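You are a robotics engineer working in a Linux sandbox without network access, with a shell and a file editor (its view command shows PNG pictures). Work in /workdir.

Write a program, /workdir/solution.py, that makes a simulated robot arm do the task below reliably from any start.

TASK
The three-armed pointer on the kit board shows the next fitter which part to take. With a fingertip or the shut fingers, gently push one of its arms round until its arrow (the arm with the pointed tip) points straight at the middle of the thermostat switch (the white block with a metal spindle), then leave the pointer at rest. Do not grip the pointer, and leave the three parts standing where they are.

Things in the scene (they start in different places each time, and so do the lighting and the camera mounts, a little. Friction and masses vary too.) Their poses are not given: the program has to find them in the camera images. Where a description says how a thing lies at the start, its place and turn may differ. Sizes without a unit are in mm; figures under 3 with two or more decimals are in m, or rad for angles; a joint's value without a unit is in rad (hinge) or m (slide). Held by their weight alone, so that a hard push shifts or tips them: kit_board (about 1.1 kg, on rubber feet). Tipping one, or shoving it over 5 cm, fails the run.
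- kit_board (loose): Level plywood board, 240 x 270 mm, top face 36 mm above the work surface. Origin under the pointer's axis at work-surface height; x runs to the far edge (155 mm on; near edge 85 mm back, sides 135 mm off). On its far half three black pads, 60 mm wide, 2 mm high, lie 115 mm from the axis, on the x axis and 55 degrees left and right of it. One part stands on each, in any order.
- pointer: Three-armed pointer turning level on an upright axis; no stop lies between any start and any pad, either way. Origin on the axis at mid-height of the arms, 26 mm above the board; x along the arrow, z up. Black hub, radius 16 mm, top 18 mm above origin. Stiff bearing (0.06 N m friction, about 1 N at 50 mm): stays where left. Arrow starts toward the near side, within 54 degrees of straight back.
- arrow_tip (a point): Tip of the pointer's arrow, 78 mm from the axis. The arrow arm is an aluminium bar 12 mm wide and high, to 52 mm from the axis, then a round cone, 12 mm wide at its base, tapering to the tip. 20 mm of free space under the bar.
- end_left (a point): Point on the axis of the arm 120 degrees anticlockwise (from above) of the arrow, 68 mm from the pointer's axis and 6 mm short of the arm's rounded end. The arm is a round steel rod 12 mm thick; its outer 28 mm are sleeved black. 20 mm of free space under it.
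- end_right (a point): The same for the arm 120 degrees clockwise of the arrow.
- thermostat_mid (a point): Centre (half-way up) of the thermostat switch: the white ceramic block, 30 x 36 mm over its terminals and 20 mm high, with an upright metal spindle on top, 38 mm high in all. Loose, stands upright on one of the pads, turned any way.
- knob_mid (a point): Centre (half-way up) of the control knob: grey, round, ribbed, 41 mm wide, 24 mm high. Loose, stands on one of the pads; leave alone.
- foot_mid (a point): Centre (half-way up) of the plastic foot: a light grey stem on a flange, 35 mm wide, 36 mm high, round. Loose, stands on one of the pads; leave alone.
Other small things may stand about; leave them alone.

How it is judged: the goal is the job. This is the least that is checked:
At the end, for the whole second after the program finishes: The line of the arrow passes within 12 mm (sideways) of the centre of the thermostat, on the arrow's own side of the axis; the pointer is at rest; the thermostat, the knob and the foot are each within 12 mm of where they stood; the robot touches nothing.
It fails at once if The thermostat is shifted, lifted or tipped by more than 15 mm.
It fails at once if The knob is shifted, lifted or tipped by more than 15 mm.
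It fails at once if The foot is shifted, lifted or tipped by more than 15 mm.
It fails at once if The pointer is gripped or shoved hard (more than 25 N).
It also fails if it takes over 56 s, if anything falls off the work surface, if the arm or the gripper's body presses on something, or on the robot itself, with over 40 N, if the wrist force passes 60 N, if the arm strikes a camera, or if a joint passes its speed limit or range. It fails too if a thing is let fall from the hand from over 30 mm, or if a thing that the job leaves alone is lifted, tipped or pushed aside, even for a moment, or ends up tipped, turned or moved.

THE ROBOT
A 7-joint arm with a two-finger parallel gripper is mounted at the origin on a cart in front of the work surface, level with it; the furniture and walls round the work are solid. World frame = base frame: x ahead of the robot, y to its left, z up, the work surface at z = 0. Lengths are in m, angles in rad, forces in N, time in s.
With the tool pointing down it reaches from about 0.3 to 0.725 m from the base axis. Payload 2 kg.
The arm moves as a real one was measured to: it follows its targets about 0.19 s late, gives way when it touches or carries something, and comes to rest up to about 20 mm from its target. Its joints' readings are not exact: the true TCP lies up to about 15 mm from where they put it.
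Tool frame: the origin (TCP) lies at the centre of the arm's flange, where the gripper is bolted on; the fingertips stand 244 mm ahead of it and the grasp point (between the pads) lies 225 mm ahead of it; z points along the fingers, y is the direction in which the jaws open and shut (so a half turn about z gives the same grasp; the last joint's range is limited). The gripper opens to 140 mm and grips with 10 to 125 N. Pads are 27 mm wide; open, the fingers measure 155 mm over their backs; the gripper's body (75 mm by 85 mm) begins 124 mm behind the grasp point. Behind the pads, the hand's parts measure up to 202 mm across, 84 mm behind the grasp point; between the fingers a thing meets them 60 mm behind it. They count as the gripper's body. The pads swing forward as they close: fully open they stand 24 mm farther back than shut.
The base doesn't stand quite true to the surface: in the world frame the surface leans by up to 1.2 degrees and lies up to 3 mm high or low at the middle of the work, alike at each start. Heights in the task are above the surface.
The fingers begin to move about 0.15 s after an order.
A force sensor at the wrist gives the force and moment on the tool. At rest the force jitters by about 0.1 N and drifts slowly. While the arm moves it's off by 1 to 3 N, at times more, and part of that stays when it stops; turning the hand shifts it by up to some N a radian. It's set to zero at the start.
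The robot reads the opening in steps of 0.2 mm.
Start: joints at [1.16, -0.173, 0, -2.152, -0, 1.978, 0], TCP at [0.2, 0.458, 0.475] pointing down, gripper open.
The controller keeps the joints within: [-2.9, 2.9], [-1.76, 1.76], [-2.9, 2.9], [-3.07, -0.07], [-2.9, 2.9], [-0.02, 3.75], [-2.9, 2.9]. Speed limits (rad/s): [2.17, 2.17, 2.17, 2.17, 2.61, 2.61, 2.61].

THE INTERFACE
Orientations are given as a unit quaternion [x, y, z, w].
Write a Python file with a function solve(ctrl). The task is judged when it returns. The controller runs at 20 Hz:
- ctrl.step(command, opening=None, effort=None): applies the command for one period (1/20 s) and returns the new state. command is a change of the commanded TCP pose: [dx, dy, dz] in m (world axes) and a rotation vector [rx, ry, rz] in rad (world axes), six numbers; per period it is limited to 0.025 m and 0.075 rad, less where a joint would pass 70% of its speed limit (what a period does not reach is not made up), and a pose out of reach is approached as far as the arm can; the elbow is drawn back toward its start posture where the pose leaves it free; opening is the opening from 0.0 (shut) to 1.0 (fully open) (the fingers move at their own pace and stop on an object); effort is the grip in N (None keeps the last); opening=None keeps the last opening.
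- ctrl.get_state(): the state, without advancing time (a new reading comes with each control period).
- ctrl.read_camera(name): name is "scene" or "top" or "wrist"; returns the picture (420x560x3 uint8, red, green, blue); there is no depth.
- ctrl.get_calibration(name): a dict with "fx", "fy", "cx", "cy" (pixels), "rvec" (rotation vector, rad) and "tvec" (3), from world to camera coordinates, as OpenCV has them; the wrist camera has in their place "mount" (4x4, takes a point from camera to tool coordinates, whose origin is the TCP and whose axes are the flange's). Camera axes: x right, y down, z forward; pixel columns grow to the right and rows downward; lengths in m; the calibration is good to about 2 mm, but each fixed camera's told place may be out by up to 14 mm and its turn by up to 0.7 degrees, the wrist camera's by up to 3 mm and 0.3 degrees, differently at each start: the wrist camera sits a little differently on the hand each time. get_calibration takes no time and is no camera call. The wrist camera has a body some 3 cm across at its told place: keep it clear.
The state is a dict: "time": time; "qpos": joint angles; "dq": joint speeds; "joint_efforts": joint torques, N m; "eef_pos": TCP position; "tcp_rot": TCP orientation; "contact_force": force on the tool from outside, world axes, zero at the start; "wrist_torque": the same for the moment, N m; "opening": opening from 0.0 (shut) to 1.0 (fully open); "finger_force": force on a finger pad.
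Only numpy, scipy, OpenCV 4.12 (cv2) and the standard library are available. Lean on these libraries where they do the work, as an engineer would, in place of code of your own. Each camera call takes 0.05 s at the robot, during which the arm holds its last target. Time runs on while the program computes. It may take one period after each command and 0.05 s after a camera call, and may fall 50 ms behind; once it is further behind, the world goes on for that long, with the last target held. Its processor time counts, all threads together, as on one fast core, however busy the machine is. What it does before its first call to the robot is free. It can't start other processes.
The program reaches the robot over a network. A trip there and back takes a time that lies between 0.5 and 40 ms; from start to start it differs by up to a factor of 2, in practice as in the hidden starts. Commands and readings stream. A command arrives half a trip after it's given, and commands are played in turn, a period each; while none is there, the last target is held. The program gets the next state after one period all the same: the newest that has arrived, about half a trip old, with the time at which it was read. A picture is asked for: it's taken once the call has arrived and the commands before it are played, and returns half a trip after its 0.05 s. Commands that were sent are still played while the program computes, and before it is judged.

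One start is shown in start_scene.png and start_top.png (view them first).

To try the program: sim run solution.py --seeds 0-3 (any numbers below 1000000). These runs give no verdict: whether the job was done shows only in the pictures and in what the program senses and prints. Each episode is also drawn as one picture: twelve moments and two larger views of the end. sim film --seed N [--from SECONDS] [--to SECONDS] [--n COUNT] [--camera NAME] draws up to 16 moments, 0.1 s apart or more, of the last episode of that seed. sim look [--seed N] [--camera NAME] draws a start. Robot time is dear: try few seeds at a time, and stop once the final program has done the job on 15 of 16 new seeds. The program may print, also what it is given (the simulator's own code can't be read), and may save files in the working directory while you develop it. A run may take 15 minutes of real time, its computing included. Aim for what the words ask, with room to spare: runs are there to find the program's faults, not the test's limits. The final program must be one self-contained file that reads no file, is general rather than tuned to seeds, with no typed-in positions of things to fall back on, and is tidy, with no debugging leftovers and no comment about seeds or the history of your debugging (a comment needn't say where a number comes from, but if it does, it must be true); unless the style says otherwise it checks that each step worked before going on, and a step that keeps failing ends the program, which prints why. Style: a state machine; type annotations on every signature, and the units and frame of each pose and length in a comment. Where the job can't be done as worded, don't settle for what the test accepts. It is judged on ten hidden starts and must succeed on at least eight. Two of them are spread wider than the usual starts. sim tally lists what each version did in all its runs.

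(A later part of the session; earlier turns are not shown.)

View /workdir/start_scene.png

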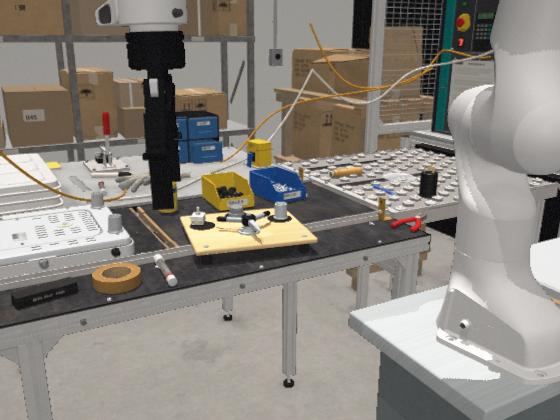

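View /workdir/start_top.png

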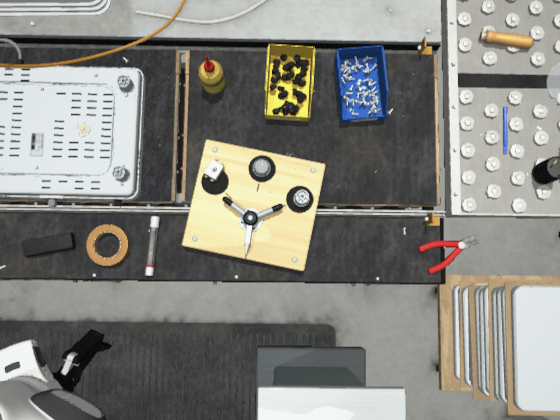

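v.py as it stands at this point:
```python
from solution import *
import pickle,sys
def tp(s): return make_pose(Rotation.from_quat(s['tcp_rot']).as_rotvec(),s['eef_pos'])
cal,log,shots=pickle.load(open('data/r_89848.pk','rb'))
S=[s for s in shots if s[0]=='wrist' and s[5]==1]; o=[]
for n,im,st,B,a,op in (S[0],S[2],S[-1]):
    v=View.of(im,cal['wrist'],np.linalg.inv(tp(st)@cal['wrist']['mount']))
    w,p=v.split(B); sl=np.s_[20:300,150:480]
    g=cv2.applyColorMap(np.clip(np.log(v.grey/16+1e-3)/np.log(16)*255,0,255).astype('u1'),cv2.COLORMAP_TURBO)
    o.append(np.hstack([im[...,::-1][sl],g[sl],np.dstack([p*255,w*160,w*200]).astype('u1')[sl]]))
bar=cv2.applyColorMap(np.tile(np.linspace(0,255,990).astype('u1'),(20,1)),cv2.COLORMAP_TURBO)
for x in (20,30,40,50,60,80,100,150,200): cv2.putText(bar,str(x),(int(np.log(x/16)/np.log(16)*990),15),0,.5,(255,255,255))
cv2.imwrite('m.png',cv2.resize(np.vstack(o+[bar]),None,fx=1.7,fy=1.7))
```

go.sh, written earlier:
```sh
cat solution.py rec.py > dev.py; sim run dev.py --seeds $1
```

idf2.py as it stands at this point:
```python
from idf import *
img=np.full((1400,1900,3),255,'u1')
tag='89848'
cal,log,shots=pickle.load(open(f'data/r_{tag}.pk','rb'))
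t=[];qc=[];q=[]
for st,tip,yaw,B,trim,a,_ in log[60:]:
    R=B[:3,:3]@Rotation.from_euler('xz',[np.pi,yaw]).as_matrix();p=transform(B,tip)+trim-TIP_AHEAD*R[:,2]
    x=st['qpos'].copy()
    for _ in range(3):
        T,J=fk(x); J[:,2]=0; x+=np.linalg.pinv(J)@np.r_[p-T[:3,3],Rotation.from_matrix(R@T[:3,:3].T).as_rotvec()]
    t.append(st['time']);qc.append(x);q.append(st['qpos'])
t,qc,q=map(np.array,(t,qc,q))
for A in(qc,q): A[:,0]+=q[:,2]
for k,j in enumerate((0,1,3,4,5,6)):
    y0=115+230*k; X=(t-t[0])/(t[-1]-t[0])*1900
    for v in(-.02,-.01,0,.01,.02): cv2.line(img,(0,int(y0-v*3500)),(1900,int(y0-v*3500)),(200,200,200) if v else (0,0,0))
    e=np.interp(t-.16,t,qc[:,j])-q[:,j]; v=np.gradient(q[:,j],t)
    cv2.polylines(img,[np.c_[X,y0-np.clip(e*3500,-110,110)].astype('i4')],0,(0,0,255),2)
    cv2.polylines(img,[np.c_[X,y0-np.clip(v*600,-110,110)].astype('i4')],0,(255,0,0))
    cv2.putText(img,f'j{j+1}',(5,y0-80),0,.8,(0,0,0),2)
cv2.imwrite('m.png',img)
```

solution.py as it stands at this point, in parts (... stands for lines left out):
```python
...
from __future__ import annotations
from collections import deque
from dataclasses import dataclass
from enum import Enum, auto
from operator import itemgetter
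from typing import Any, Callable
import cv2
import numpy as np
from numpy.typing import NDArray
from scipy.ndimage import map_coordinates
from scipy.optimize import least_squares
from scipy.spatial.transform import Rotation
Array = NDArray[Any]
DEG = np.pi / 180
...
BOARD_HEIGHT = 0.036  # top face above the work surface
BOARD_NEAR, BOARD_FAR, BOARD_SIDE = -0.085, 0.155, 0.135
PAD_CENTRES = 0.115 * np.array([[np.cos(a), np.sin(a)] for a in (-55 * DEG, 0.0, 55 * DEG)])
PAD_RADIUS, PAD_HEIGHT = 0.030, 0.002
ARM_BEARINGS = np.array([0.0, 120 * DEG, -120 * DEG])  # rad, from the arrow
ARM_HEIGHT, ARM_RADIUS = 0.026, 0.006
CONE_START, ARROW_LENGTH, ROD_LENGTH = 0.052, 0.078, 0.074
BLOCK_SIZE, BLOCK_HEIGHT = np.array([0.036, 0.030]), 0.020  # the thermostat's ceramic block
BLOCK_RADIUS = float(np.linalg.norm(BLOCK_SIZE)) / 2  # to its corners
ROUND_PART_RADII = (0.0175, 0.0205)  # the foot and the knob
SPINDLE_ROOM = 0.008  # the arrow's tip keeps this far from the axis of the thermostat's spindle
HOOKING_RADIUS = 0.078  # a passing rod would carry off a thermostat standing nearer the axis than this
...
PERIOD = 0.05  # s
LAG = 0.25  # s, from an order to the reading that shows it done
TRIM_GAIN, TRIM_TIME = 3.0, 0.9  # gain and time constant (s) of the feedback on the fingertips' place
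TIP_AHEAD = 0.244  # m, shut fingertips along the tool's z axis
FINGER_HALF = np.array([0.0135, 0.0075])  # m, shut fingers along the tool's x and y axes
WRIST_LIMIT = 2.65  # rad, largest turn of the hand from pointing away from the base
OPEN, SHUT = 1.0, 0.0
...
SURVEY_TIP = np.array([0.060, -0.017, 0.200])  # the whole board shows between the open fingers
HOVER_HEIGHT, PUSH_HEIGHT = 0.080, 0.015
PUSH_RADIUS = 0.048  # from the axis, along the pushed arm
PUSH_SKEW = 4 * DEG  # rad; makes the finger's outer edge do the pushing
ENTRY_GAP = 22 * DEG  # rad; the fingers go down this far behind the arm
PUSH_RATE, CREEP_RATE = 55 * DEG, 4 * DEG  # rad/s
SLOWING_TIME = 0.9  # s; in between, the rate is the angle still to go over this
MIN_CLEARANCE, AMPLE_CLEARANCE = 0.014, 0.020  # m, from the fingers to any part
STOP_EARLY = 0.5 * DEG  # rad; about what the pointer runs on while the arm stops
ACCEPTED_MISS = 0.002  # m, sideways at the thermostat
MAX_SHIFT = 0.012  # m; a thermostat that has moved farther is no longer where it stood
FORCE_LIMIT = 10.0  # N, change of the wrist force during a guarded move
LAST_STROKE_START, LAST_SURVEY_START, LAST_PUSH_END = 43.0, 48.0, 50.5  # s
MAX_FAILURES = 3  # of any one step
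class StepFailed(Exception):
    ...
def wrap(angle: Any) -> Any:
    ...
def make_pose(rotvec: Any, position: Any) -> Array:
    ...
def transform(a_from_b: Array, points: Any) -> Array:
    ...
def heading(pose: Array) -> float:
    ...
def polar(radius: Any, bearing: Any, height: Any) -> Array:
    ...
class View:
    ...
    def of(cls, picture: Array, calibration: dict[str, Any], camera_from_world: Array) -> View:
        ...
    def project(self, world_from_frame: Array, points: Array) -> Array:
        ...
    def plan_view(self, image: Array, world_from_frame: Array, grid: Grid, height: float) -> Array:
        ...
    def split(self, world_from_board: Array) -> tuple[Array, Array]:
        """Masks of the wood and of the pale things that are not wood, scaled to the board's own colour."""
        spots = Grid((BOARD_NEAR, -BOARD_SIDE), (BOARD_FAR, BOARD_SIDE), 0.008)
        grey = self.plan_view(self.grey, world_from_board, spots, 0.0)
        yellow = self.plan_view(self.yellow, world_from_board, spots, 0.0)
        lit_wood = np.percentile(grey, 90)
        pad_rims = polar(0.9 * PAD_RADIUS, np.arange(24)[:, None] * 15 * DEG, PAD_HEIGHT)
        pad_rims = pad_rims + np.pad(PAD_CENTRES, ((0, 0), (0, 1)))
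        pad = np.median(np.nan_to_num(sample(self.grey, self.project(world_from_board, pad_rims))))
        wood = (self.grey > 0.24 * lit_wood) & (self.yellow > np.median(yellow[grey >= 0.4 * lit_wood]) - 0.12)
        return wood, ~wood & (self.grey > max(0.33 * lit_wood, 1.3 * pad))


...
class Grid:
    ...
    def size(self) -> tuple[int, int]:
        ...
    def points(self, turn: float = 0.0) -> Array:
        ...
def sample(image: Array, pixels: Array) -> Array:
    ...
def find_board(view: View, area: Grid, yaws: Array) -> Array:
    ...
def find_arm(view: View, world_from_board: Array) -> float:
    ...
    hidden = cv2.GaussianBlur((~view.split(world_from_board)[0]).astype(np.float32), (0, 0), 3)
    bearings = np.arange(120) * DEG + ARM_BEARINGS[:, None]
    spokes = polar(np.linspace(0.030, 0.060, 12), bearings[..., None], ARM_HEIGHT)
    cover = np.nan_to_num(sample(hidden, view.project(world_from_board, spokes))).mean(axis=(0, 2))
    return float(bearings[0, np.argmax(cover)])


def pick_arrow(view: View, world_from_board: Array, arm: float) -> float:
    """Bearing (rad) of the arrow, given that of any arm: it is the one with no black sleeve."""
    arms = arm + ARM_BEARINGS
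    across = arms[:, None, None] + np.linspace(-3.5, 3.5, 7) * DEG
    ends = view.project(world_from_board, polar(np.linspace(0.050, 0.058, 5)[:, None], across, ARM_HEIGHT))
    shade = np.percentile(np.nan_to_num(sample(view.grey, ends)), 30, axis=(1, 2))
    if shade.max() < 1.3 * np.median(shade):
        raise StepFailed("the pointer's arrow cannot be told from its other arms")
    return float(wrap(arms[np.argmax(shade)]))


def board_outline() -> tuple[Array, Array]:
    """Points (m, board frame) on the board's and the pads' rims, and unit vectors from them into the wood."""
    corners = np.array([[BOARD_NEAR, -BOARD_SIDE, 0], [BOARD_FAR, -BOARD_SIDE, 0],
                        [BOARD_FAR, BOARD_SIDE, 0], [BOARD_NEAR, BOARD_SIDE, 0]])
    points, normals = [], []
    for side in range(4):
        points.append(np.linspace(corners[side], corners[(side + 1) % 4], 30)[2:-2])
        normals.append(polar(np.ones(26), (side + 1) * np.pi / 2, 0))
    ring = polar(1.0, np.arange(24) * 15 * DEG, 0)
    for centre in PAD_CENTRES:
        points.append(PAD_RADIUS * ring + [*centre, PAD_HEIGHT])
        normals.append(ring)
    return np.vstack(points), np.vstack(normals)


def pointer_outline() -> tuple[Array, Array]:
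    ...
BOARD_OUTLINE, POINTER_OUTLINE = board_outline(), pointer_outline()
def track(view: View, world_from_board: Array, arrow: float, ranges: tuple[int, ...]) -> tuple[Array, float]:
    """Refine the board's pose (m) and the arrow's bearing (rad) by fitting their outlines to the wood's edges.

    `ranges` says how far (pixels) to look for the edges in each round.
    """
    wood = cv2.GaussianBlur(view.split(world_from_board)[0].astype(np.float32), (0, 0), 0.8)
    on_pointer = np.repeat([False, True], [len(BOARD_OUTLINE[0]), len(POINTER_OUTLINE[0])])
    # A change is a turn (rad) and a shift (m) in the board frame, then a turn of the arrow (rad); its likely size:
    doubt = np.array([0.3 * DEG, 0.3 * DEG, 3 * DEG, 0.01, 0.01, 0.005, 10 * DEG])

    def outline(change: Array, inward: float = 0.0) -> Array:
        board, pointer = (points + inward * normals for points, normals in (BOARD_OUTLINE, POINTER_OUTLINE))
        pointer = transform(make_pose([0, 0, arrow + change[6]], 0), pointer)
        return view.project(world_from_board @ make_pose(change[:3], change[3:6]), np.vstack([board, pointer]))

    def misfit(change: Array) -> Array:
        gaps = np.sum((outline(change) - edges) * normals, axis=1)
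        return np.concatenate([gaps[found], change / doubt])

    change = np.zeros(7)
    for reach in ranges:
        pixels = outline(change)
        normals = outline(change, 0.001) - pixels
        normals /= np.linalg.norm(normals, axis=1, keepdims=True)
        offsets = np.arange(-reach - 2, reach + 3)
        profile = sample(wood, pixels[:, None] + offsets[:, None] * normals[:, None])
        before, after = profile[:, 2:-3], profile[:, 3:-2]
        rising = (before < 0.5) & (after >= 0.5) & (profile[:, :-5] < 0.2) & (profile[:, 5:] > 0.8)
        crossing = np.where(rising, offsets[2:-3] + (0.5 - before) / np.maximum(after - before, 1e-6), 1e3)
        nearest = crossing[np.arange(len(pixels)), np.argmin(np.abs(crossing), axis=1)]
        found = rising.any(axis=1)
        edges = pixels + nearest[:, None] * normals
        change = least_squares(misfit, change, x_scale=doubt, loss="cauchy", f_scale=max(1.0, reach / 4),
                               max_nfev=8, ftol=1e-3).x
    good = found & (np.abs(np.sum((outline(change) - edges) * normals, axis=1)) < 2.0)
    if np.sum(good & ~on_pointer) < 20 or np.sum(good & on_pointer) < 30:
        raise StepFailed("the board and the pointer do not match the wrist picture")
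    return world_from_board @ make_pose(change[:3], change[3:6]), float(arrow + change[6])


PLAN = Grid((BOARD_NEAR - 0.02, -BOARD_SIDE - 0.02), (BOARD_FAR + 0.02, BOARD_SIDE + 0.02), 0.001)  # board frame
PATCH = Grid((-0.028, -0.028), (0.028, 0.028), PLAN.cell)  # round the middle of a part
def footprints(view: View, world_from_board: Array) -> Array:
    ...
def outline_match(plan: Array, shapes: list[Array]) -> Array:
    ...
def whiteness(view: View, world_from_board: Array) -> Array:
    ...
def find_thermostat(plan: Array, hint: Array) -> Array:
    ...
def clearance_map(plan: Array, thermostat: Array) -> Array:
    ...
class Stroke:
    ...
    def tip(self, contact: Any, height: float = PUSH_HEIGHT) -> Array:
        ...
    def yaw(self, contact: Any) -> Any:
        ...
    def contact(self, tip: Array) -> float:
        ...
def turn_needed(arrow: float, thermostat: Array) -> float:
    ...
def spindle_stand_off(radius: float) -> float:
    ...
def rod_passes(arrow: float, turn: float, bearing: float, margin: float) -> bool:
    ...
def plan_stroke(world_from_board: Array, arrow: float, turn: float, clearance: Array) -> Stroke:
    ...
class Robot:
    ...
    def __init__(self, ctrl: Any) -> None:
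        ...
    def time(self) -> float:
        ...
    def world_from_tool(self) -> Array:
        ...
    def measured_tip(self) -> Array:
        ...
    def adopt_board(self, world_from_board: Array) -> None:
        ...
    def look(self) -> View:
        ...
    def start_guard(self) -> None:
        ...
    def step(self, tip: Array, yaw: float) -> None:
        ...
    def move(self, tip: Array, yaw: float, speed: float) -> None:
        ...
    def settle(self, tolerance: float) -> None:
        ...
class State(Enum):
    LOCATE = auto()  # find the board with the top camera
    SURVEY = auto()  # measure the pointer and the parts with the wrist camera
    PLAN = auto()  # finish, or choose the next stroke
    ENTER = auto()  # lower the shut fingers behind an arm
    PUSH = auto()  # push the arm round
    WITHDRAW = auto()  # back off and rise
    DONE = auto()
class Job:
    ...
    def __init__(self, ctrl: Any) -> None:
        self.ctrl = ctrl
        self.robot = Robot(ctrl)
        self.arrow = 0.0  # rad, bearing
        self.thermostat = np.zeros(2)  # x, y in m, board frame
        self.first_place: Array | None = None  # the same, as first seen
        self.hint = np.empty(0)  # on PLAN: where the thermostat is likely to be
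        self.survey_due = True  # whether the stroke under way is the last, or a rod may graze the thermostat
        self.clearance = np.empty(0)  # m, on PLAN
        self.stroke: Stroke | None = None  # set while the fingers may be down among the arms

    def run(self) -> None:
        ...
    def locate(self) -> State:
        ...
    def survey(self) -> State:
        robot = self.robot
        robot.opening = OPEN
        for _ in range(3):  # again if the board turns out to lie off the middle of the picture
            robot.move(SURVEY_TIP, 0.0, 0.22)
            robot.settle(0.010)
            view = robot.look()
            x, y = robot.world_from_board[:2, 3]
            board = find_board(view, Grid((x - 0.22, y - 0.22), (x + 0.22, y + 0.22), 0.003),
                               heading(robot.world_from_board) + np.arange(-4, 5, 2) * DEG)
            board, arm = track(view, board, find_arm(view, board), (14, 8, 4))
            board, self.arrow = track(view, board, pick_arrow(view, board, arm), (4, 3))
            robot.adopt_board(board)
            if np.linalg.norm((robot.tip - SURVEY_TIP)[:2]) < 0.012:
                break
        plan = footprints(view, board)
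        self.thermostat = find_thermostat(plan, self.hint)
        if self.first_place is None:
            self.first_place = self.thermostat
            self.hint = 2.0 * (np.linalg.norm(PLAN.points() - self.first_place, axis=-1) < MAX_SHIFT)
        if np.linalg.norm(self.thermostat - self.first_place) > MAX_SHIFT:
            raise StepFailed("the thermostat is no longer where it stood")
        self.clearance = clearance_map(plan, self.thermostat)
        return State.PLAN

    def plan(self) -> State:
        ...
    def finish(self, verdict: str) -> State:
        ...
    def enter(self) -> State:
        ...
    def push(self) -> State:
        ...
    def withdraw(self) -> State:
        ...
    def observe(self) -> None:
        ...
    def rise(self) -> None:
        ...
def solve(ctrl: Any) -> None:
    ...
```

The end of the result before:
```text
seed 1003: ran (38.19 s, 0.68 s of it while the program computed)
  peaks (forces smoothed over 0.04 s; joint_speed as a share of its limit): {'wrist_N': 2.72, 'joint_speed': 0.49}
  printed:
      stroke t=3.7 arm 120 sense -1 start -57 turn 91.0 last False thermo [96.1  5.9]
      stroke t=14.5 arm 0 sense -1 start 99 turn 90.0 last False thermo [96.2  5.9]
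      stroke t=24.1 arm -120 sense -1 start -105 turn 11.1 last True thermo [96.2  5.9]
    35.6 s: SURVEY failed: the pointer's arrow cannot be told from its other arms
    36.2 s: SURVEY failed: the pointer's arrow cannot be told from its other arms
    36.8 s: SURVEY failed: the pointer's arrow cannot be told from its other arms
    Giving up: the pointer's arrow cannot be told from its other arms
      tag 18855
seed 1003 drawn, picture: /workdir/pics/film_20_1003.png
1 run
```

```bash
cd /workdir; python3 - <<'E'
exec(open('ed.py').read())
between("def pick_arrow","def board_outline",'''def pick_arrow(view: View, world_from_board: Array, arm: float, expected: float) -> float:
    """Bearing (rad) of the arrow, given that of any arm: it is pale, it tapers, and it lies near `expected` (rad)."""
    arms = arm + ARM_BEARINGS

    def patch(image: Array, radii: Array, angles: Array) -> Array:
        points = polar(radii[:, None], arms[:, None, None] + angles, ARM_HEIGHT)
        return np.nan_to_num(sample(image, view.project(world_from_board, points))).reshape(len(arms), -1)

    sleeves = patch(view.grey, np.linspace(0.050, 0.058, 5), np.linspace(-3.5, 3.5, 7) * DEG)
    wood = view.split(world_from_board)[0].astype(np.float32)
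    beside_tip = patch(wood, np.linspace(0.065, 0.070, 4), np.array([-3.6, 3.6]) * DEG)
    score = np.log1p(np.percentile(sleeves, 30, axis=1)) + beside_tip.mean(axis=1) + 0.3 * np.cos(arms - expected)
    if score.max() < np.median(score) + 0.25:
        raise StepFailed("the pointer's arrow cannot be told from its other arms")
    return float(wrap(arms[np.argmax(score)]))


''')
rep("pick_arrow(view, board, arm)","pick_arrow(view, board, arm, self.arrow)")
rep("self.arrow = 0.0  # rad, bearing","self.arrow = np.pi  # rad, bearing; it starts somewhere on the near side")
save()
E
cat > t3.py <<'E'
import re,glob,pickle
src=open('solution.py').read().replace("    if score.max() < np.median","    print('   margin %.2f'%(score.max()-np.median(score)),beside_tip.mean(axis=1).round(2),np.percentile(sleeves, 30, axis=1).round(),end=' ')\n    if score.max() < np.median")
import sys,types;m=types.ModuleType('m');sys.modules['m']=m;exec(src,m.__dict__);globals().update({k:v for k,v in m.__dict__.items() if k[0]!='_'})
def tp(s): return make_pose(Rotation.from_quat(s['tcp_rot']).as_rotvec(),s['eef_pos'])
for f in glob.glob('data/r_*.pk'):
    cal,log,shots=pickle.load(open(f,'rb'));first=True
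    for n,im,st,B,a0,op in shots:
        if n=='wrist' and op==1:
            v=View.of(im,cal['wrist'],np.linalg.inv(tp(st)@cal['wrist']['mount']));x,y=B[:2,3]
            B=find_board(v, Grid((x - 0.22, y - 0.22), (x + 0.22, y + 0.22), 0.003),heading(B) + np.arange(-4, 5, 2) * DEG)
            B,a=track(v,B,find_arm(v,B),(14,8,4));e=np.pi if first else a0;a=pick_arrow(v,B,a,e);first=False
            print(f[7:12],round(st['time']),round(wrap(a-e)/DEG,1))
E
python3 t3.py
```

```text
   margin 3.05 [0.   0.95 0.  ] [ 37. 187.  25.] 49711 3 -13.4
   margin 3.07 [0.94 0.   0.  ] [198.  34.  37.] 49711 13 -2.3
   margin 3.03 [0.98 0.   0.  ] [202.  40.  27.] 49711 23 -0.8
   margin 2.02 [0. 0. 0.] [193.  39.  35.] 49711 37 -0.3
   margin 1.49 [0.53 0.94 0.  ] [ 65. 124.  57.] 18855 3 2.9
   margin 1.72 [0.33 0.94 0.  ] [ 63. 123.  58.] 18855 4 0.0
   margin 2.68 [0.99 0.   0.17] [206.  42.  50.] 18855 15 -0.9
   margin 0.67 [1. 1. 0.] [91. 73. 46.] 18855 36 -0.1
   margin 0.64 [0.9  0.93 0.  ] [91. 73. 46.] 18855 36 -0.1
   margin 0.58 [0.91 1.   0.  ] [90. 72. 45.] 18855 37 -0.1
   margin 2.81 [0.   0.95 0.  ] [ 32. 166.  31.] 77175 3 32.1
   margin 2.95 [0.   0.98 0.  ] [ 35. 165.  31.] 77175 3 0.0
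   margin 2.56 [0.12 0.   0.  ] [238.  29.  32.] 77175 35 -0.2
   margin 3.02 [0.   0.97 0.  ] [ 49. 233.  36.] 10399 3 -36.6
   margin 2.73 [0. 0. 1.] [ 49.  46. 178.] 10399 19 0.0
   margin 3.07 [0.   0.94 0.  ] [ 34. 217.  42.] 19137 3 19.6
   margin 2.01 [0. 0. 0.] [210.  37.  43.] 19137 36 0.0
   margin 2.03 [0. 0. 0.] [210.  38.  43.] 19137 36 -0.1
   margin 2.02 [0. 0. 0.] [210.  38.  43.] 19137 37 -0.1
   margin 1.07 [1.   0.95 0.99] [ 62. 181.  76.] 41754 3 -32.0
   margin 1.23 [1. 1. 1.] [ 60. 180.  81.] 41754 3 -0.1
   margin 0.78 [1.   0.35 1.  ] [ 66. 195.  73.] 41754 16 0.2
   margin 2.56 [0.   0.93 0.  ] [ 42. 138.  41.] 09031 3 -2.0
   margin 2.64 [0.93 0.   0.  ] [140.  27.  39.] 09031 13 -5.3
   margin 3.07 [0.9 0.  0. ] [229.  27.  40.] 09031 24 -0.2
   margin 2.41 [0. 0. 0.] [229.  28.  31.] 09031 35 -0.2
   margin 3.22 [0.   0.94 0.  ] [ 32. 227.  31.] 89848 3 15.9
   margin 2.54 [0.95 0.   0.  ] [115.  36.  32.] 89848 20 -0.3
   margin 3.19 [0.   0.99 0.  ] [ 36. 198.  26.] 29062 5 -31.6
   margin 2.82 [0.   0.94 0.  ] [ 35. 150.  27.] 29062 11 0.0
   margin 2.93 [0.   0.   0.49] [ 25.  27. 204.] 29062 45 -0.9
   margin 3.04 [0.   0.98 0.  ] [ 37. 202.  40.] 69844 3 1.9
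```

```bash
cd /workdir; cat > v.py <<'E'
from solution import *
import pickle,sys
def tp(s): return make_pose(Rotation.from_quat(s['tcp_rot']).as_rotvec(),s['eef_pos'])
o=[]
for tag,k in (('41754',1),('41754',-1),('18855',-1)):
    cal,log,shots=pickle.load(open(f'data/r_{tag}.pk','rb'))
    n,im,st,B,a,op=[s for s in shots if s[0]=='wrist' and s[5]==1][k]
    v=View.of(im,cal['wrist'],np.linalg.inv(tp(st)@cal['wrist']['mount']))
    w,p=v.split(B); sl=np.s_[20:300,150:480]
    g=cv2.applyColorMap(np.clip(np.log(v.grey/16+1e-3)/np.log(16)*255,0,255).astype('u1'),cv2.COLORMAP_TURBO)
    c=cv2.applyColorMap(np.clip((v.yellow+.2)/.8*255,0,255).astype('u1'),cv2.COLORMAP_TURBO)
    o.append(np.hstack([im[...,::-1][sl],g[sl],c[sl],np.dstack([p*255,w*160,w*200]).astype('u1')[sl]]))
bar=cv2.applyColorMap(np.tile(np.linspace(0,255,1320).astype('u1'),(20,1)),cv2.COLORMAP_TURBO)
for x in (20,30,40,50,60,80,100,150,200): cv2.putText(bar,str(x),(int(np.log(x/16)/np.log(16)*1320),15),0,.5,(255,255,255))
cv2.imwrite('m.png',cv2.resize(np.vstack(o+[bar]),None,fx=1.45,fy=1.45))
E
python3 v.py
```

View /workdir/m.png

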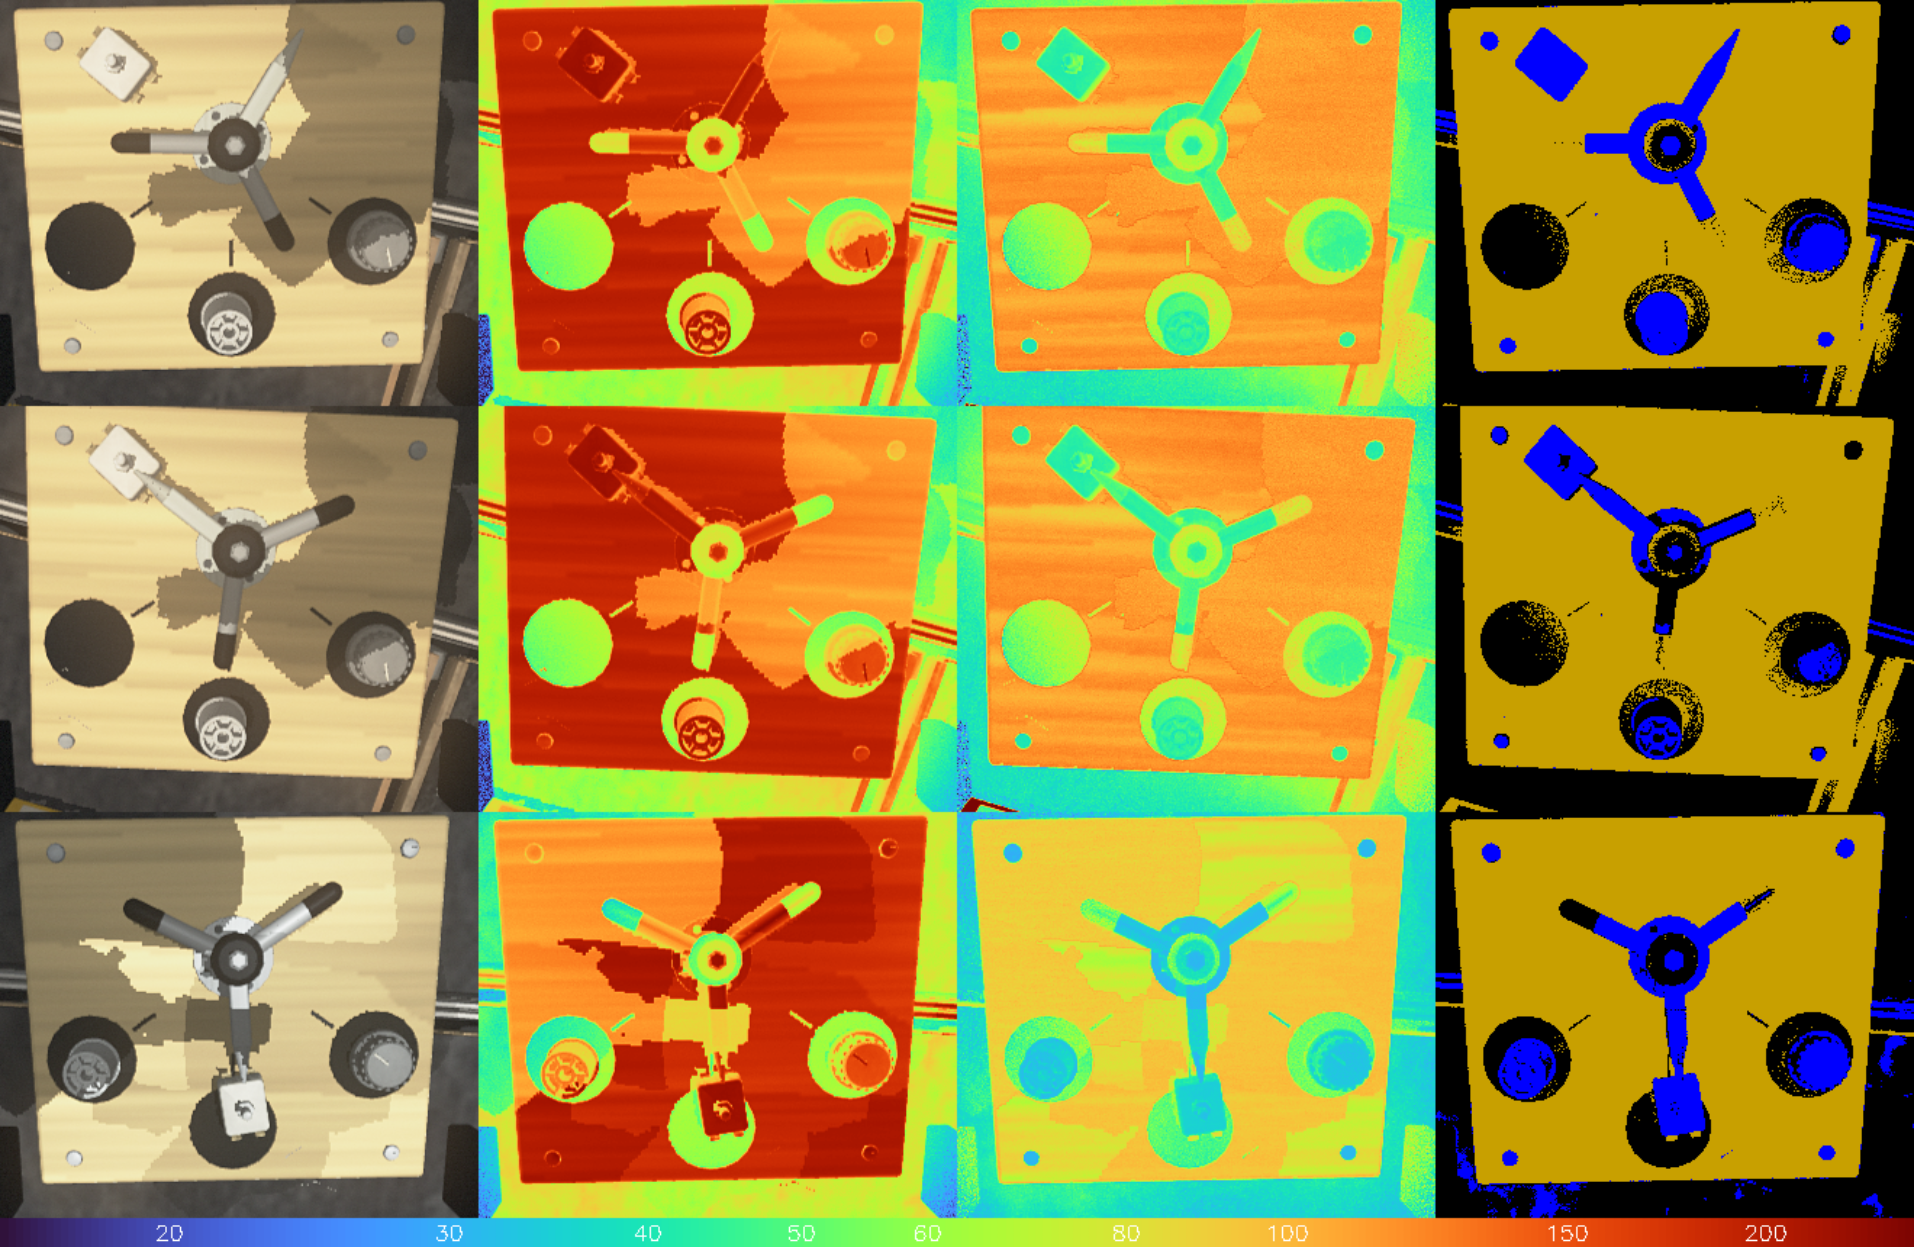

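```bash
cd /workdir; cat > t4.py <<'E'
import re,glob,pickle,sys,types
src=open('solution.py').read().replace("    if np.sum(good & ~on_pointer) <","    G.append((np.sum(good&~on_pointer),np.sum(good&on_pointer)))\n    if np.sum(good & ~on_pointer) <")+"\nG=[]\n"
m=types.ModuleType('m');sys.modules['m']=m;exec(src,m.__dict__);globals().update({k:v for k,v in m.__dict__.items() if k[0]!='_'})
def tp(s): return make_pose(Rotation.from_quat(s['tcp_rot']).as_rotvec(),s['eef_pos'])
for f in sorted(glob.glob('data/r_*.pk')):
    cal,log,shots=pickle.load(open(f,'rb'));G.clear();d=[]
    for n,im,st,B,a0,op in shots:
        if n=='wrist' and op==0:
            v=View.of(im,cal['wrist'],np.linalg.inv(tp(st)@cal['wrist']['mount']))
            d.append(track(v,B,a0,(16,6,3))[1]-a0)
    if G: print(f[7:12],len(G),'min',np.min(G,0),'med',np.median(G,0),'max corr deg %.1f'%(np.abs(d).max()/DEG))
E
python3 t4.py; python3 - <<'E'
exec(open('ed.py').read())
rep('''        wood = (self.grey > 0.24 * lit_wood) & (self.yellow > np.median(yellow[grey >= 0.4 * lit_wood]) - 0.12)
''','''        # Glare tints black things, so a dim pixel has to come closer to the wood's colour than a bright one.
        leeway = np.clip((self.grey / lit_wood - 0.28) * 0.55, 0, 0.12)
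        wood = (self.grey > 0.24 * lit_wood) & (self.yellow > np.median(yellow[grey >= 0.4 * lit_wood]) - leeway)
''')
save()
E
echo; python3 t4.py; python3 t3.py | sort -k2 -n | head -6; python3 v.py
```

View /workdir/m.png

```text
09031 47 min [54 59] med [64. 71.] max corr deg 4.5
10399 38 min [56 72] med [70. 74.] max corr deg 4.7
18855 53 min [55 59] med [63. 75.] max corr deg 3.5
19137 64 min [57 64] med [64. 74.] max corr deg 3.7
29062 37 min [57 64] med [73. 76.] max corr deg 3.7
41754 29 min [67 44] med [69. 46.] max corr deg 2.9
49711 49 min [51 63] med [62. 75.] max corr deg 3.3
77175 56 min [54 67] med [64.5 71. ] max corr deg 4.2
89848 45 min [55 71] med [60. 75.] max corr deg 3.8

09031 47 min [55 59] med [64. 70.] max corr deg 4.5
10399 38 min [60 72] med [71. 74.] max corr deg 4.6
18855 53 min [56 65] med [64. 72.] max corr deg 3.6
19137 64 min [57 62] med [64. 74.] max corr deg 3.7
29062 37 min [57 64] med [72. 76.] max corr deg 3.8
41754 29 min [69 53] med [74. 57.] max corr deg 2.9
49711 49 min [53 60] med [63. 75.] max corr deg 3.2
77175 56 min [54 67] med [65.  71.5] max corr deg 4.2
89848 45 min [55 69] med [59. 74.] max corr deg 3.8
   margin 1.49 [0.81 0.   0.  ] [91. 73. 46.] 18855 36 -0.0
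   margin 1.54 [0.87 0.   0.  ] [90. 72. 45.] 18855 37 -0.1
   margin 1.57 [0.89 0.   0.  ] [91. 72. 46.] 18855 36 -0.1
   margin 1.78 [0.   0.35 0.  ] [ 66. 196.  73.] 41754 16 0.2
   margin 1.91 [0.   0.99 0.31] [ 60. 179.  81.] 41754 3 -0.1
   margin 2.01 [0. 0. 0.] [210.  38.  43.] 19137 36 -0.0
```

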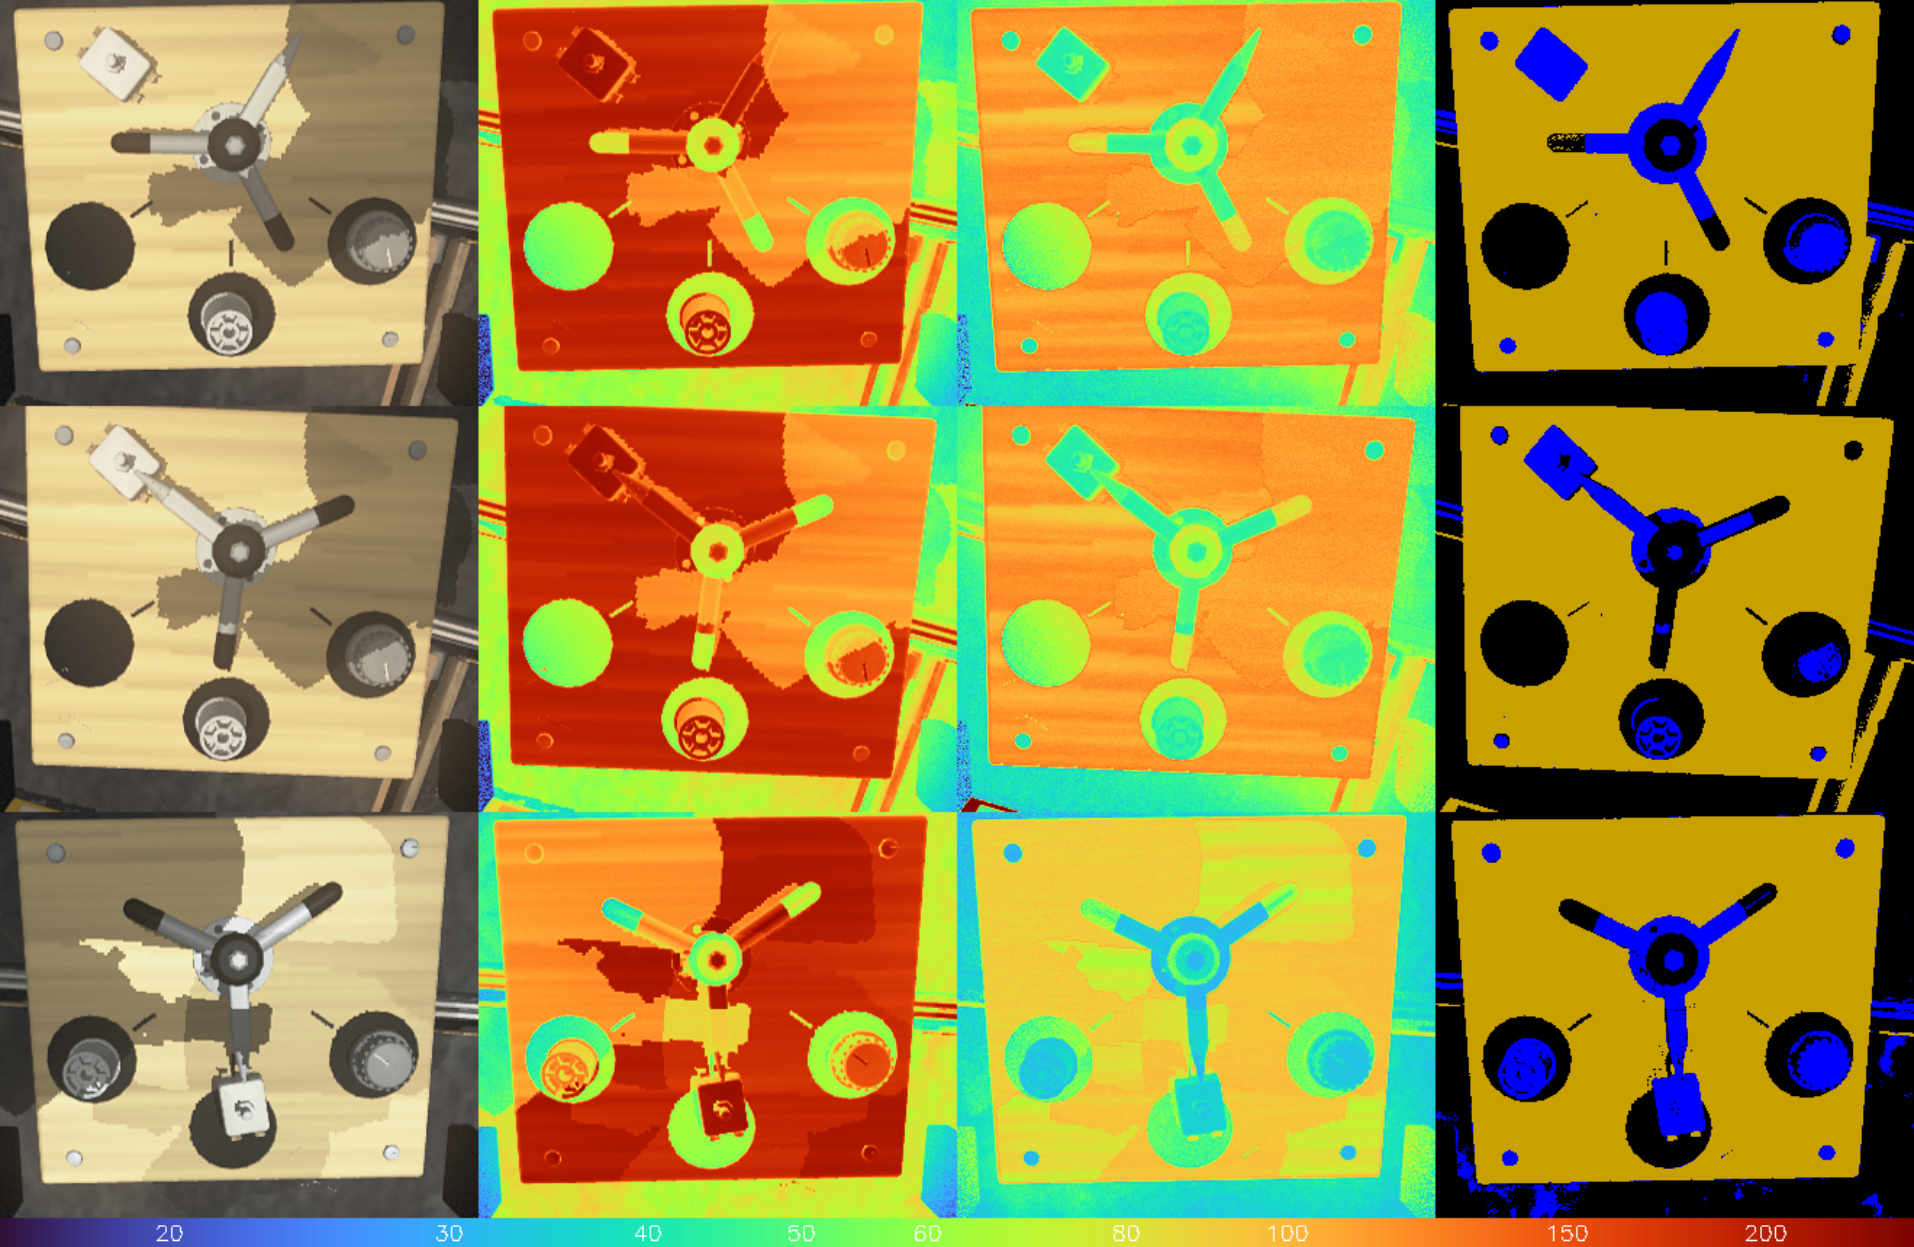

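```bash
cd /workdir; sim run solution.py --seeds 2000-2003; sim run solution.py --seeds 2004-2007
```

```text
seed 2000: ran (18.77 s, 0.56 s of it while the program computed)
  peaks (forces smoothed over 0.04 s; joint_speed as a share of its limit): {'wrist_N': 3.17, 'joint_speed': 0.5}
  printed:
    Done: the arrow is 0.3 deg off the thermostat, which stands 123 mm from the axis and has moved 0.9 mm.
seed 2001: ran (26.38 s, 0.56 s of it while the program computed)
  peaks (forces smoothed over 0.04 s; joint_speed as a share of its limit): {'wrist_N': 2.57, 'joint_speed': 0.48}
  printed:
    Done: the arrow is 0.2 deg off the thermostat, which stands 147 mm from the axis and has moved 0.2 mm.
seed 2002: ran (18.13 s, 0.55 s of it while the program computed)
  peaks (forces smoothed over 0.04 s; joint_speed as a share of its limit): {'wrist_N': 2.08, 'joint_speed': 0.46}
  printed:
    Done: the arrow is 0.2 deg off the thermostat, which stands 106 mm from the axis and has moved 0.1 mm.
seed 2003: ran (17.77 s, 0.58 s of it while the program computed)
  peaks (forces smoothed over 0.04 s; joint_speed as a share of its limit): {'wrist_N': 2.25, 'joint_speed': 0.48}
  printed:
    Done: the arrow is 0.1 deg off the thermostat, which stands 116 mm from the axis and has moved 0.0 mm.
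seed 2000 drawn, picture: /workdir/pics/film_24_2000.png
seed 2001 drawn, picture: /workdir/pics/film_24_2001.png
seed 2002 drawn, picture: /workdir/pics/film_24_2002.png
seed 2003 drawn, picture: /workdir/pics/film_24_2003.png
4 run
seed 2004: ran (31.22 s, 0.88 s of it while the program computed)
  peaks (forces smoothed over 0.04 s; joint_speed as a share of its limit): {'wrist_N': 2.37, 'joint_speed': 0.48}
  printed:
    Done: the arrow is 0.1 deg off the thermostat, which stands 126 mm from the axis and has moved 0.2 mm.
seed 2005: ran (17.33 s, 0.57 s of it while the program computed)
  peaks (forces smoothed over 0.04 s; joint_speed as a share of its limit): {'wrist_N': 2.11, 'joint_speed': 0.49}
  printed:
    Done: the arrow is 0.5 deg off the thermostat, which stands 99 mm from the axis and has moved 0.1 mm.
seed 2006: ran (16.92 s, 0.6 s of it while the program computed)
  peaks (forces smoothed over 0.04 s; joint_speed as a share of its limit): {'wrist_N': 1.96, 'joint_speed': 0.49}
  printed:
    Done: the arrow is 0.3 deg off the thermostat, which stands 109 mm from the axis and has moved 0.2 mm.
seed 2007: ran (18.17 s, 0.58 s of it while the program computed)
  peaks (forces smoothed over 0.04 s; joint_speed as a share of its limit): {'wrist_N': 2.81, 'joint_speed': 0.49}
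  printed:
    Done: the arrow is 0.1 deg off the thermostat, which stands 119 mm from the axis and has moved 0.2 mm.
seed 2004 drawn, picture: /workdir/pics/film_28_2004.png
seed 2005 drawn, picture: /workdir/pics/film_28_2005.png
seed 2006 drawn, picture: /workdir/pics/film_28_2006.png
seed 2007 drawn, picture: /workdir/pics/film_28_2007.png
4 run
```

```bash
cd /workdir; sim run solution.py --seeds 2008-2011; sim run solution.py --seeds 2012-2015; python3 - <<'E'
import cv2,glob,numpy as np
o=[]
for s in range(2000,2016):
    im=cv2.imread(glob.glob(f'pics/film_*_{s}.png')[0])[690:1010,140:520]; im=cv2.resize(im,None,fx=1.25,fy=1.25,interpolation=cv2.INTER_CUBIC)
    cv2.putText(im,str(s),(3,20),0,.6,(0,255,0),2);o.append(im)
cv2.imwrite('m.png',np.vstack([np.hstack(o[i:i+4]) for i in range(0,16,4)]))
E
```

View /workdir/m.png

```text
seed 2008: ran (25.48 s, 0.57 s of it while the program computed)
  peaks (forces smoothed over 0.04 s; joint_speed as a share of its limit): {'wrist_N': 2.68, 'joint_speed': 0.48}
  printed:
    Done: the arrow is 0.3 deg off the thermostat, which stands 105 mm from the axis and has moved 0.2 mm.
seed 2009: ran (14.68 s, 0.62 s of it while the program computed)
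  peaks (forces smoothed over 0.04 s; joint_speed as a share of its limit): {'wrist_N': 2.69, 'joint_speed': 0.41}
  printed:
    Done only as nearly as this layout allows: the arrow is 5.3 deg off the thermostat, which stands 81 mm from the axis and has moved 0.0 mm.
    Its spindle is within the arrow's reach: the arrow cannot point straight at it without moving it.
seed 2010: ran (18.24 s, 0.57 s of it while the program computed)
  peaks (forces smoothed over 0.04 s; joint_speed as a share of its limit): {'wrist_N': 2.1, 'joint_speed': 0.49}
  printed:
    Done: the arrow is 0.5 deg off the thermostat, which stands 118 mm from the axis and has moved 0.1 mm.
seed 2011: ran (18.52 s, 0.57 s of it while the program computed)
  peaks (forces smoothed over 0.04 s; joint_speed as a share of its limit): {'wrist_N': 2.29, 'joint_speed': 0.48}
  printed:
    Done only as nearly as this layout allows: the arrow is 0.9 deg off the thermostat, which stands 103 mm from the axis and has moved 3.5 mm.
seed 2008 drawn, picture: /workdir/pics/film_32_2008.png
seed 2009 drawn, picture: /workdir/pics/film_32_2009.png
seed 2010 drawn, picture: /workdir/pics/film_32_2010.png
seed 2011 drawn, picture: /workdir/pics/film_32_2011.png
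4 run
seed 2012: ran (18.0 s, 0.56 s of it while the program computed)
  peaks (forces smoothed over 0.04 s; joint_speed as a share of its limit): {'wrist_N': 2.02, 'joint_speed': 0.49}
  printed:
    Done: the arrow is 0.4 deg off the thermostat, which stands 134 mm from the axis and has moved 0.2 mm.
seed 2013: ran (14.07 s, 0.58 s of it while the program computed)
  peaks (forces smoothed over 0.04 s; joint_speed as a share of its limit): {'wrist_N': 2.62, 'joint_speed': 0.41}
  printed:
    Done: the arrow is 0.0 deg off the thermostat, which stands 98 mm from the axis and has moved 0.2 mm.
seed 2014: ran (19.96 s, 0.56 s of it while the program computed)
  peaks (forces smoothed over 0.04 s; joint_speed as a share of its limit): {'wrist_N': 2.11, 'joint_speed': 0.49}
  printed:
    Done: the arrow is 0.3 deg off the thermostat, which stands 123 mm from the axis and has moved 0.2 mm.
seed 2015: ran (35.95 s, 0.82 s of it while the program computed)
  peaks (forces smoothed over 0.04 s; joint_speed as a share of its limit): {'wrist_N': 2.22, 'joint_speed': 0.5}
  printed:
    Done: the arrow is 0.3 deg off the thermostat, which stands 89 mm from the axis and has moved 0.2 mm.
seed 2012 drawn, picture: /workdir/pics/film_36_2012.png
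seed 2013 drawn, picture: /workdir/pics/film_36_2013.png
seed 2014 drawn, picture: /workdir/pics/film_36_2014.png
seed 2015 drawn, picture: /workdir/pics/film_36_2015.png
4 run
```

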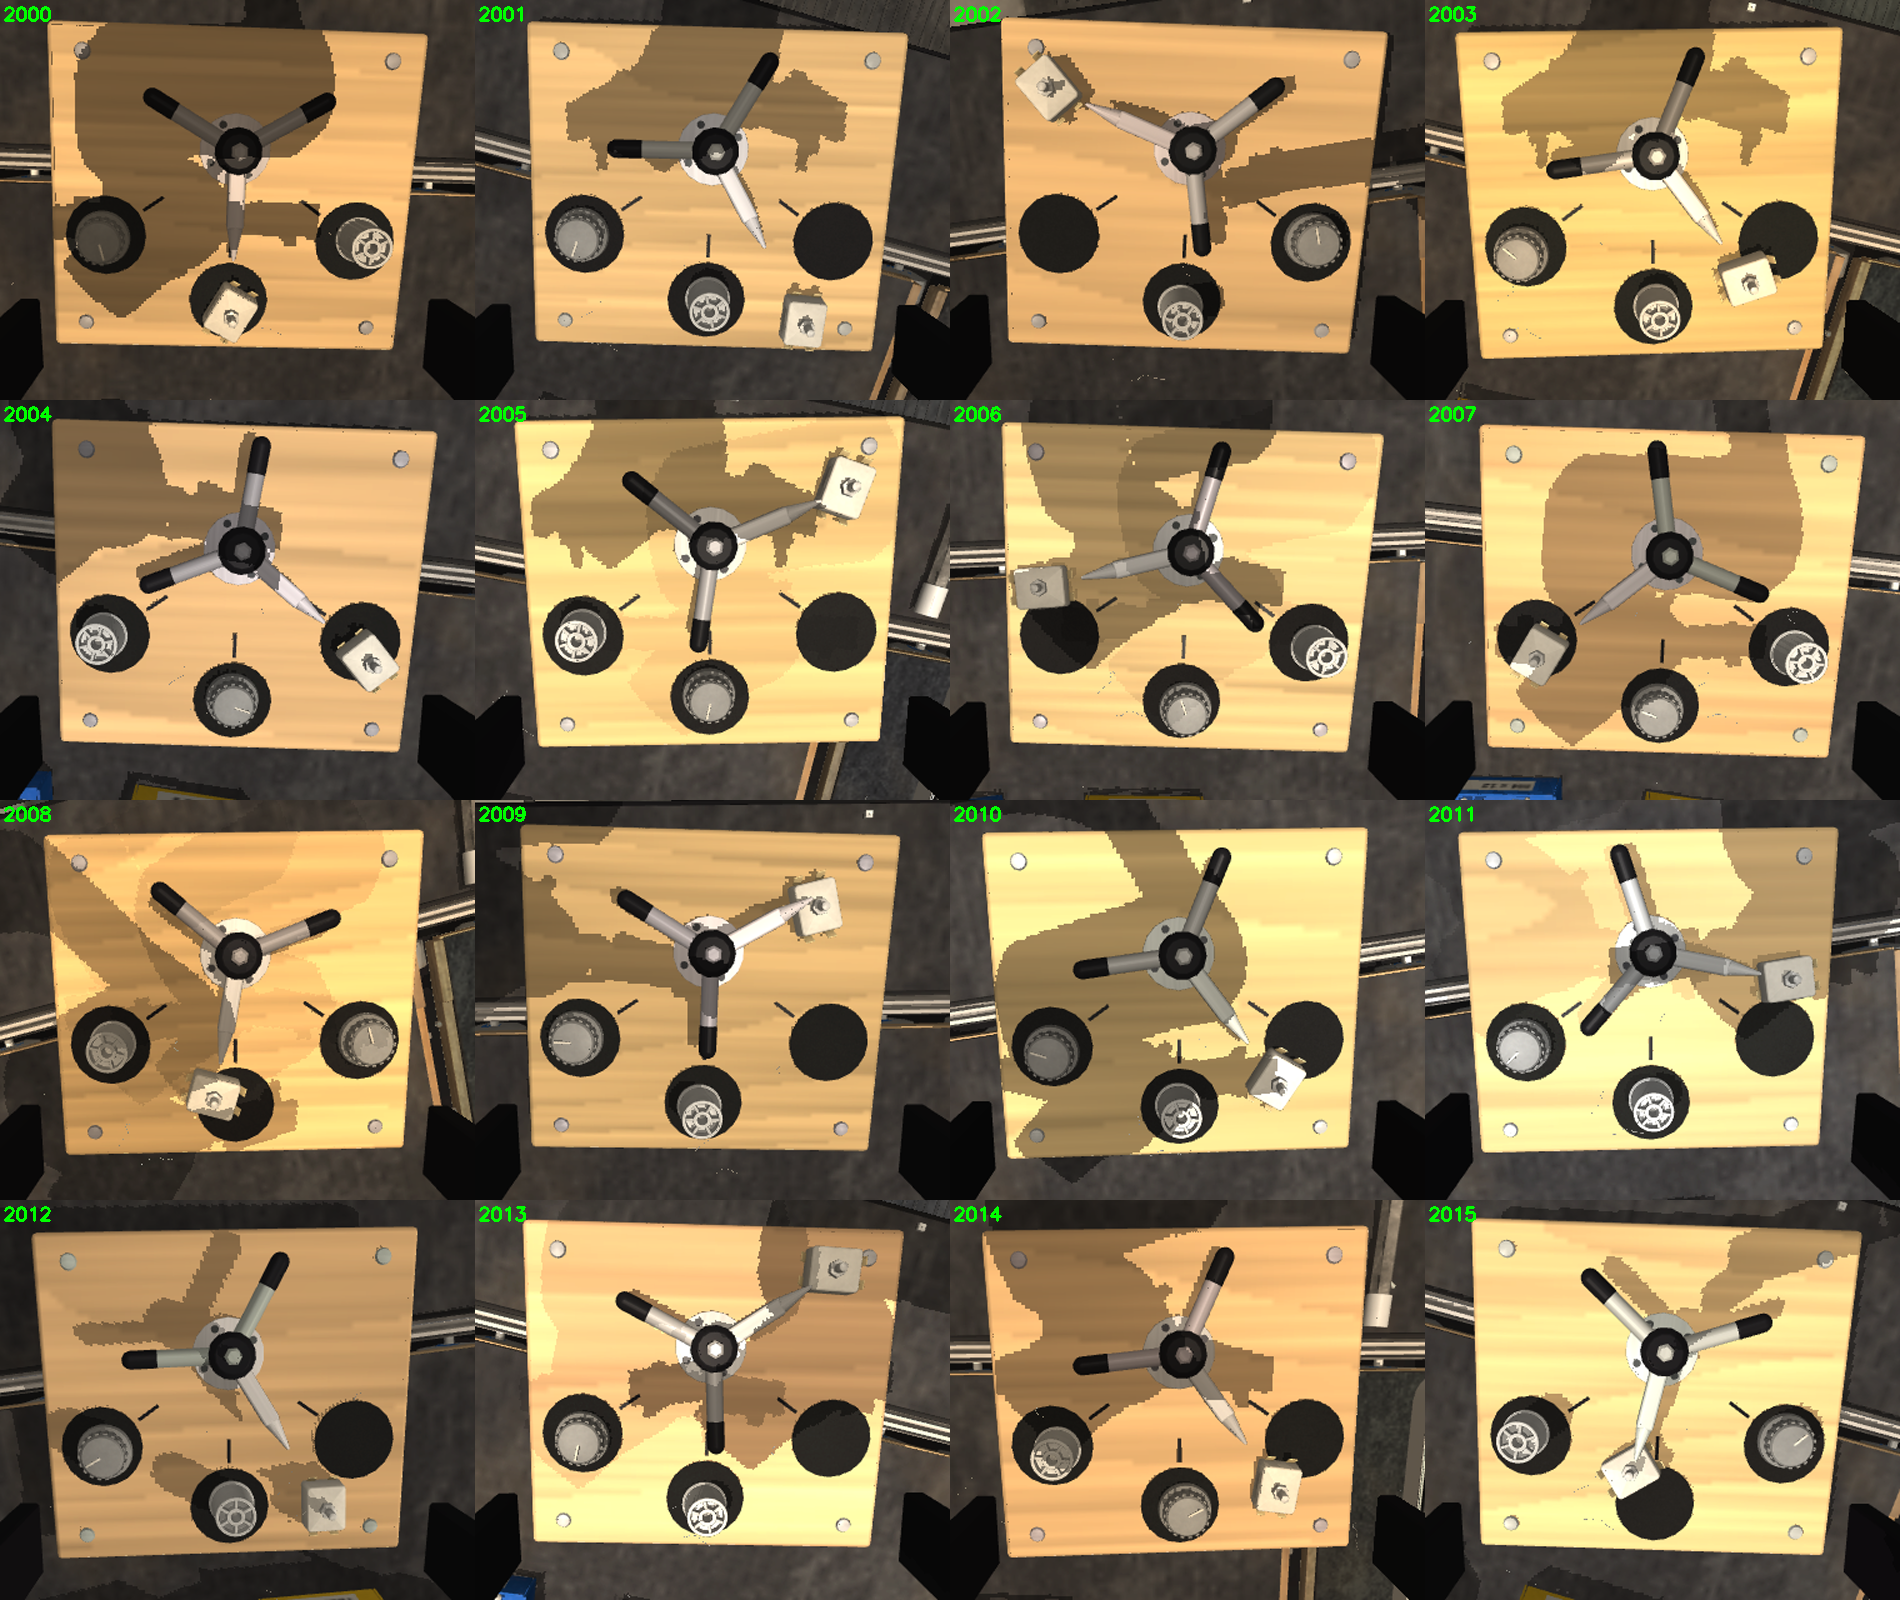

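```bash
cd /workdir; sim film --seed 2011 --from 3 --to 18.4 --n 2 --camera wrist; sim film --seed 2011 --from 6 --to 15 --n 12 --camera wrist; sim tally | tail -25
```

```text
picture: /workdir/pics/part_0_2011.png
picture: /workdir/pics/part_1_2011.png
version 1, probe.py: 1 runs, on seeds 0; peak wrist force 0 N, highest fall 0 mm, largest shift of a thing to be left alone 0 mm
version 2, probe.py: 2 runs, on seeds 6,23; peak wrist force 14 N, highest fall 0 mm, largest shift of a thing to be left alone 0 mm
version 3, dev.py: 2 runs, on seeds 3,6; peak wrist force 3 N, highest fall 0 mm, largest shift of a thing to be left alone 8 mm
version 4, dev.py: 2 runs, on seeds 3,23; peak wrist force 3 N, highest fall 0 mm, largest shift of a thing to be left alone 4 mm
version 5, dev.py: 4 runs, on seeds 72,94,113,166; peak wrist force 5 N, highest fall 0 mm, largest shift of a thing to be left alone 32 mm
version 6, dev.py: 4 runs, on seeds 1,67,72,166; peak wrist force 3 N, highest fall 0 mm, largest shift of a thing to be left alone 11 mm
version 7, solution.py: 4 runs, on seeds 1000-1003; peak wrist force 3 N, highest fall 0 mm, largest shift of a thing to be left alone 6 mm
version 8, dev.py: 1 runs, on seeds 1003; peak wrist force 3 N, highest fall 0 mm, largest shift of a thing to be left alone 0 mm
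version 9, solution.py as it stands: 16 runs, on seeds 2000-2015; peak wrist force 3 N, highest fall 0 mm, largest shift of a thing to be left alone 0 mm
```

```bash
cd /workdir; mkdir -p dev && mv a.py dev.py ed.py fr.py go.sh idf*.py lg.py m*.png mont.py probe.py rec.py st.py sv.py t?.py v.py R.npy data tops dev/; rm -rf __pycache__; ls; grep -nE "open\(|pickle|seed" solution.py; python3 -c "
import numpy as np;R=np.load('dev/R.npy');r=R[:,1];p=abs(R[:,3])>120
print((r<86).sum(),((r<82)&p).sum(),((r<78)&p).sum(),(R[:,4]>30).sum())"
```

```text
dev
pics
solution.py
start_scene.png
start_top.png
26 7 1 118
```

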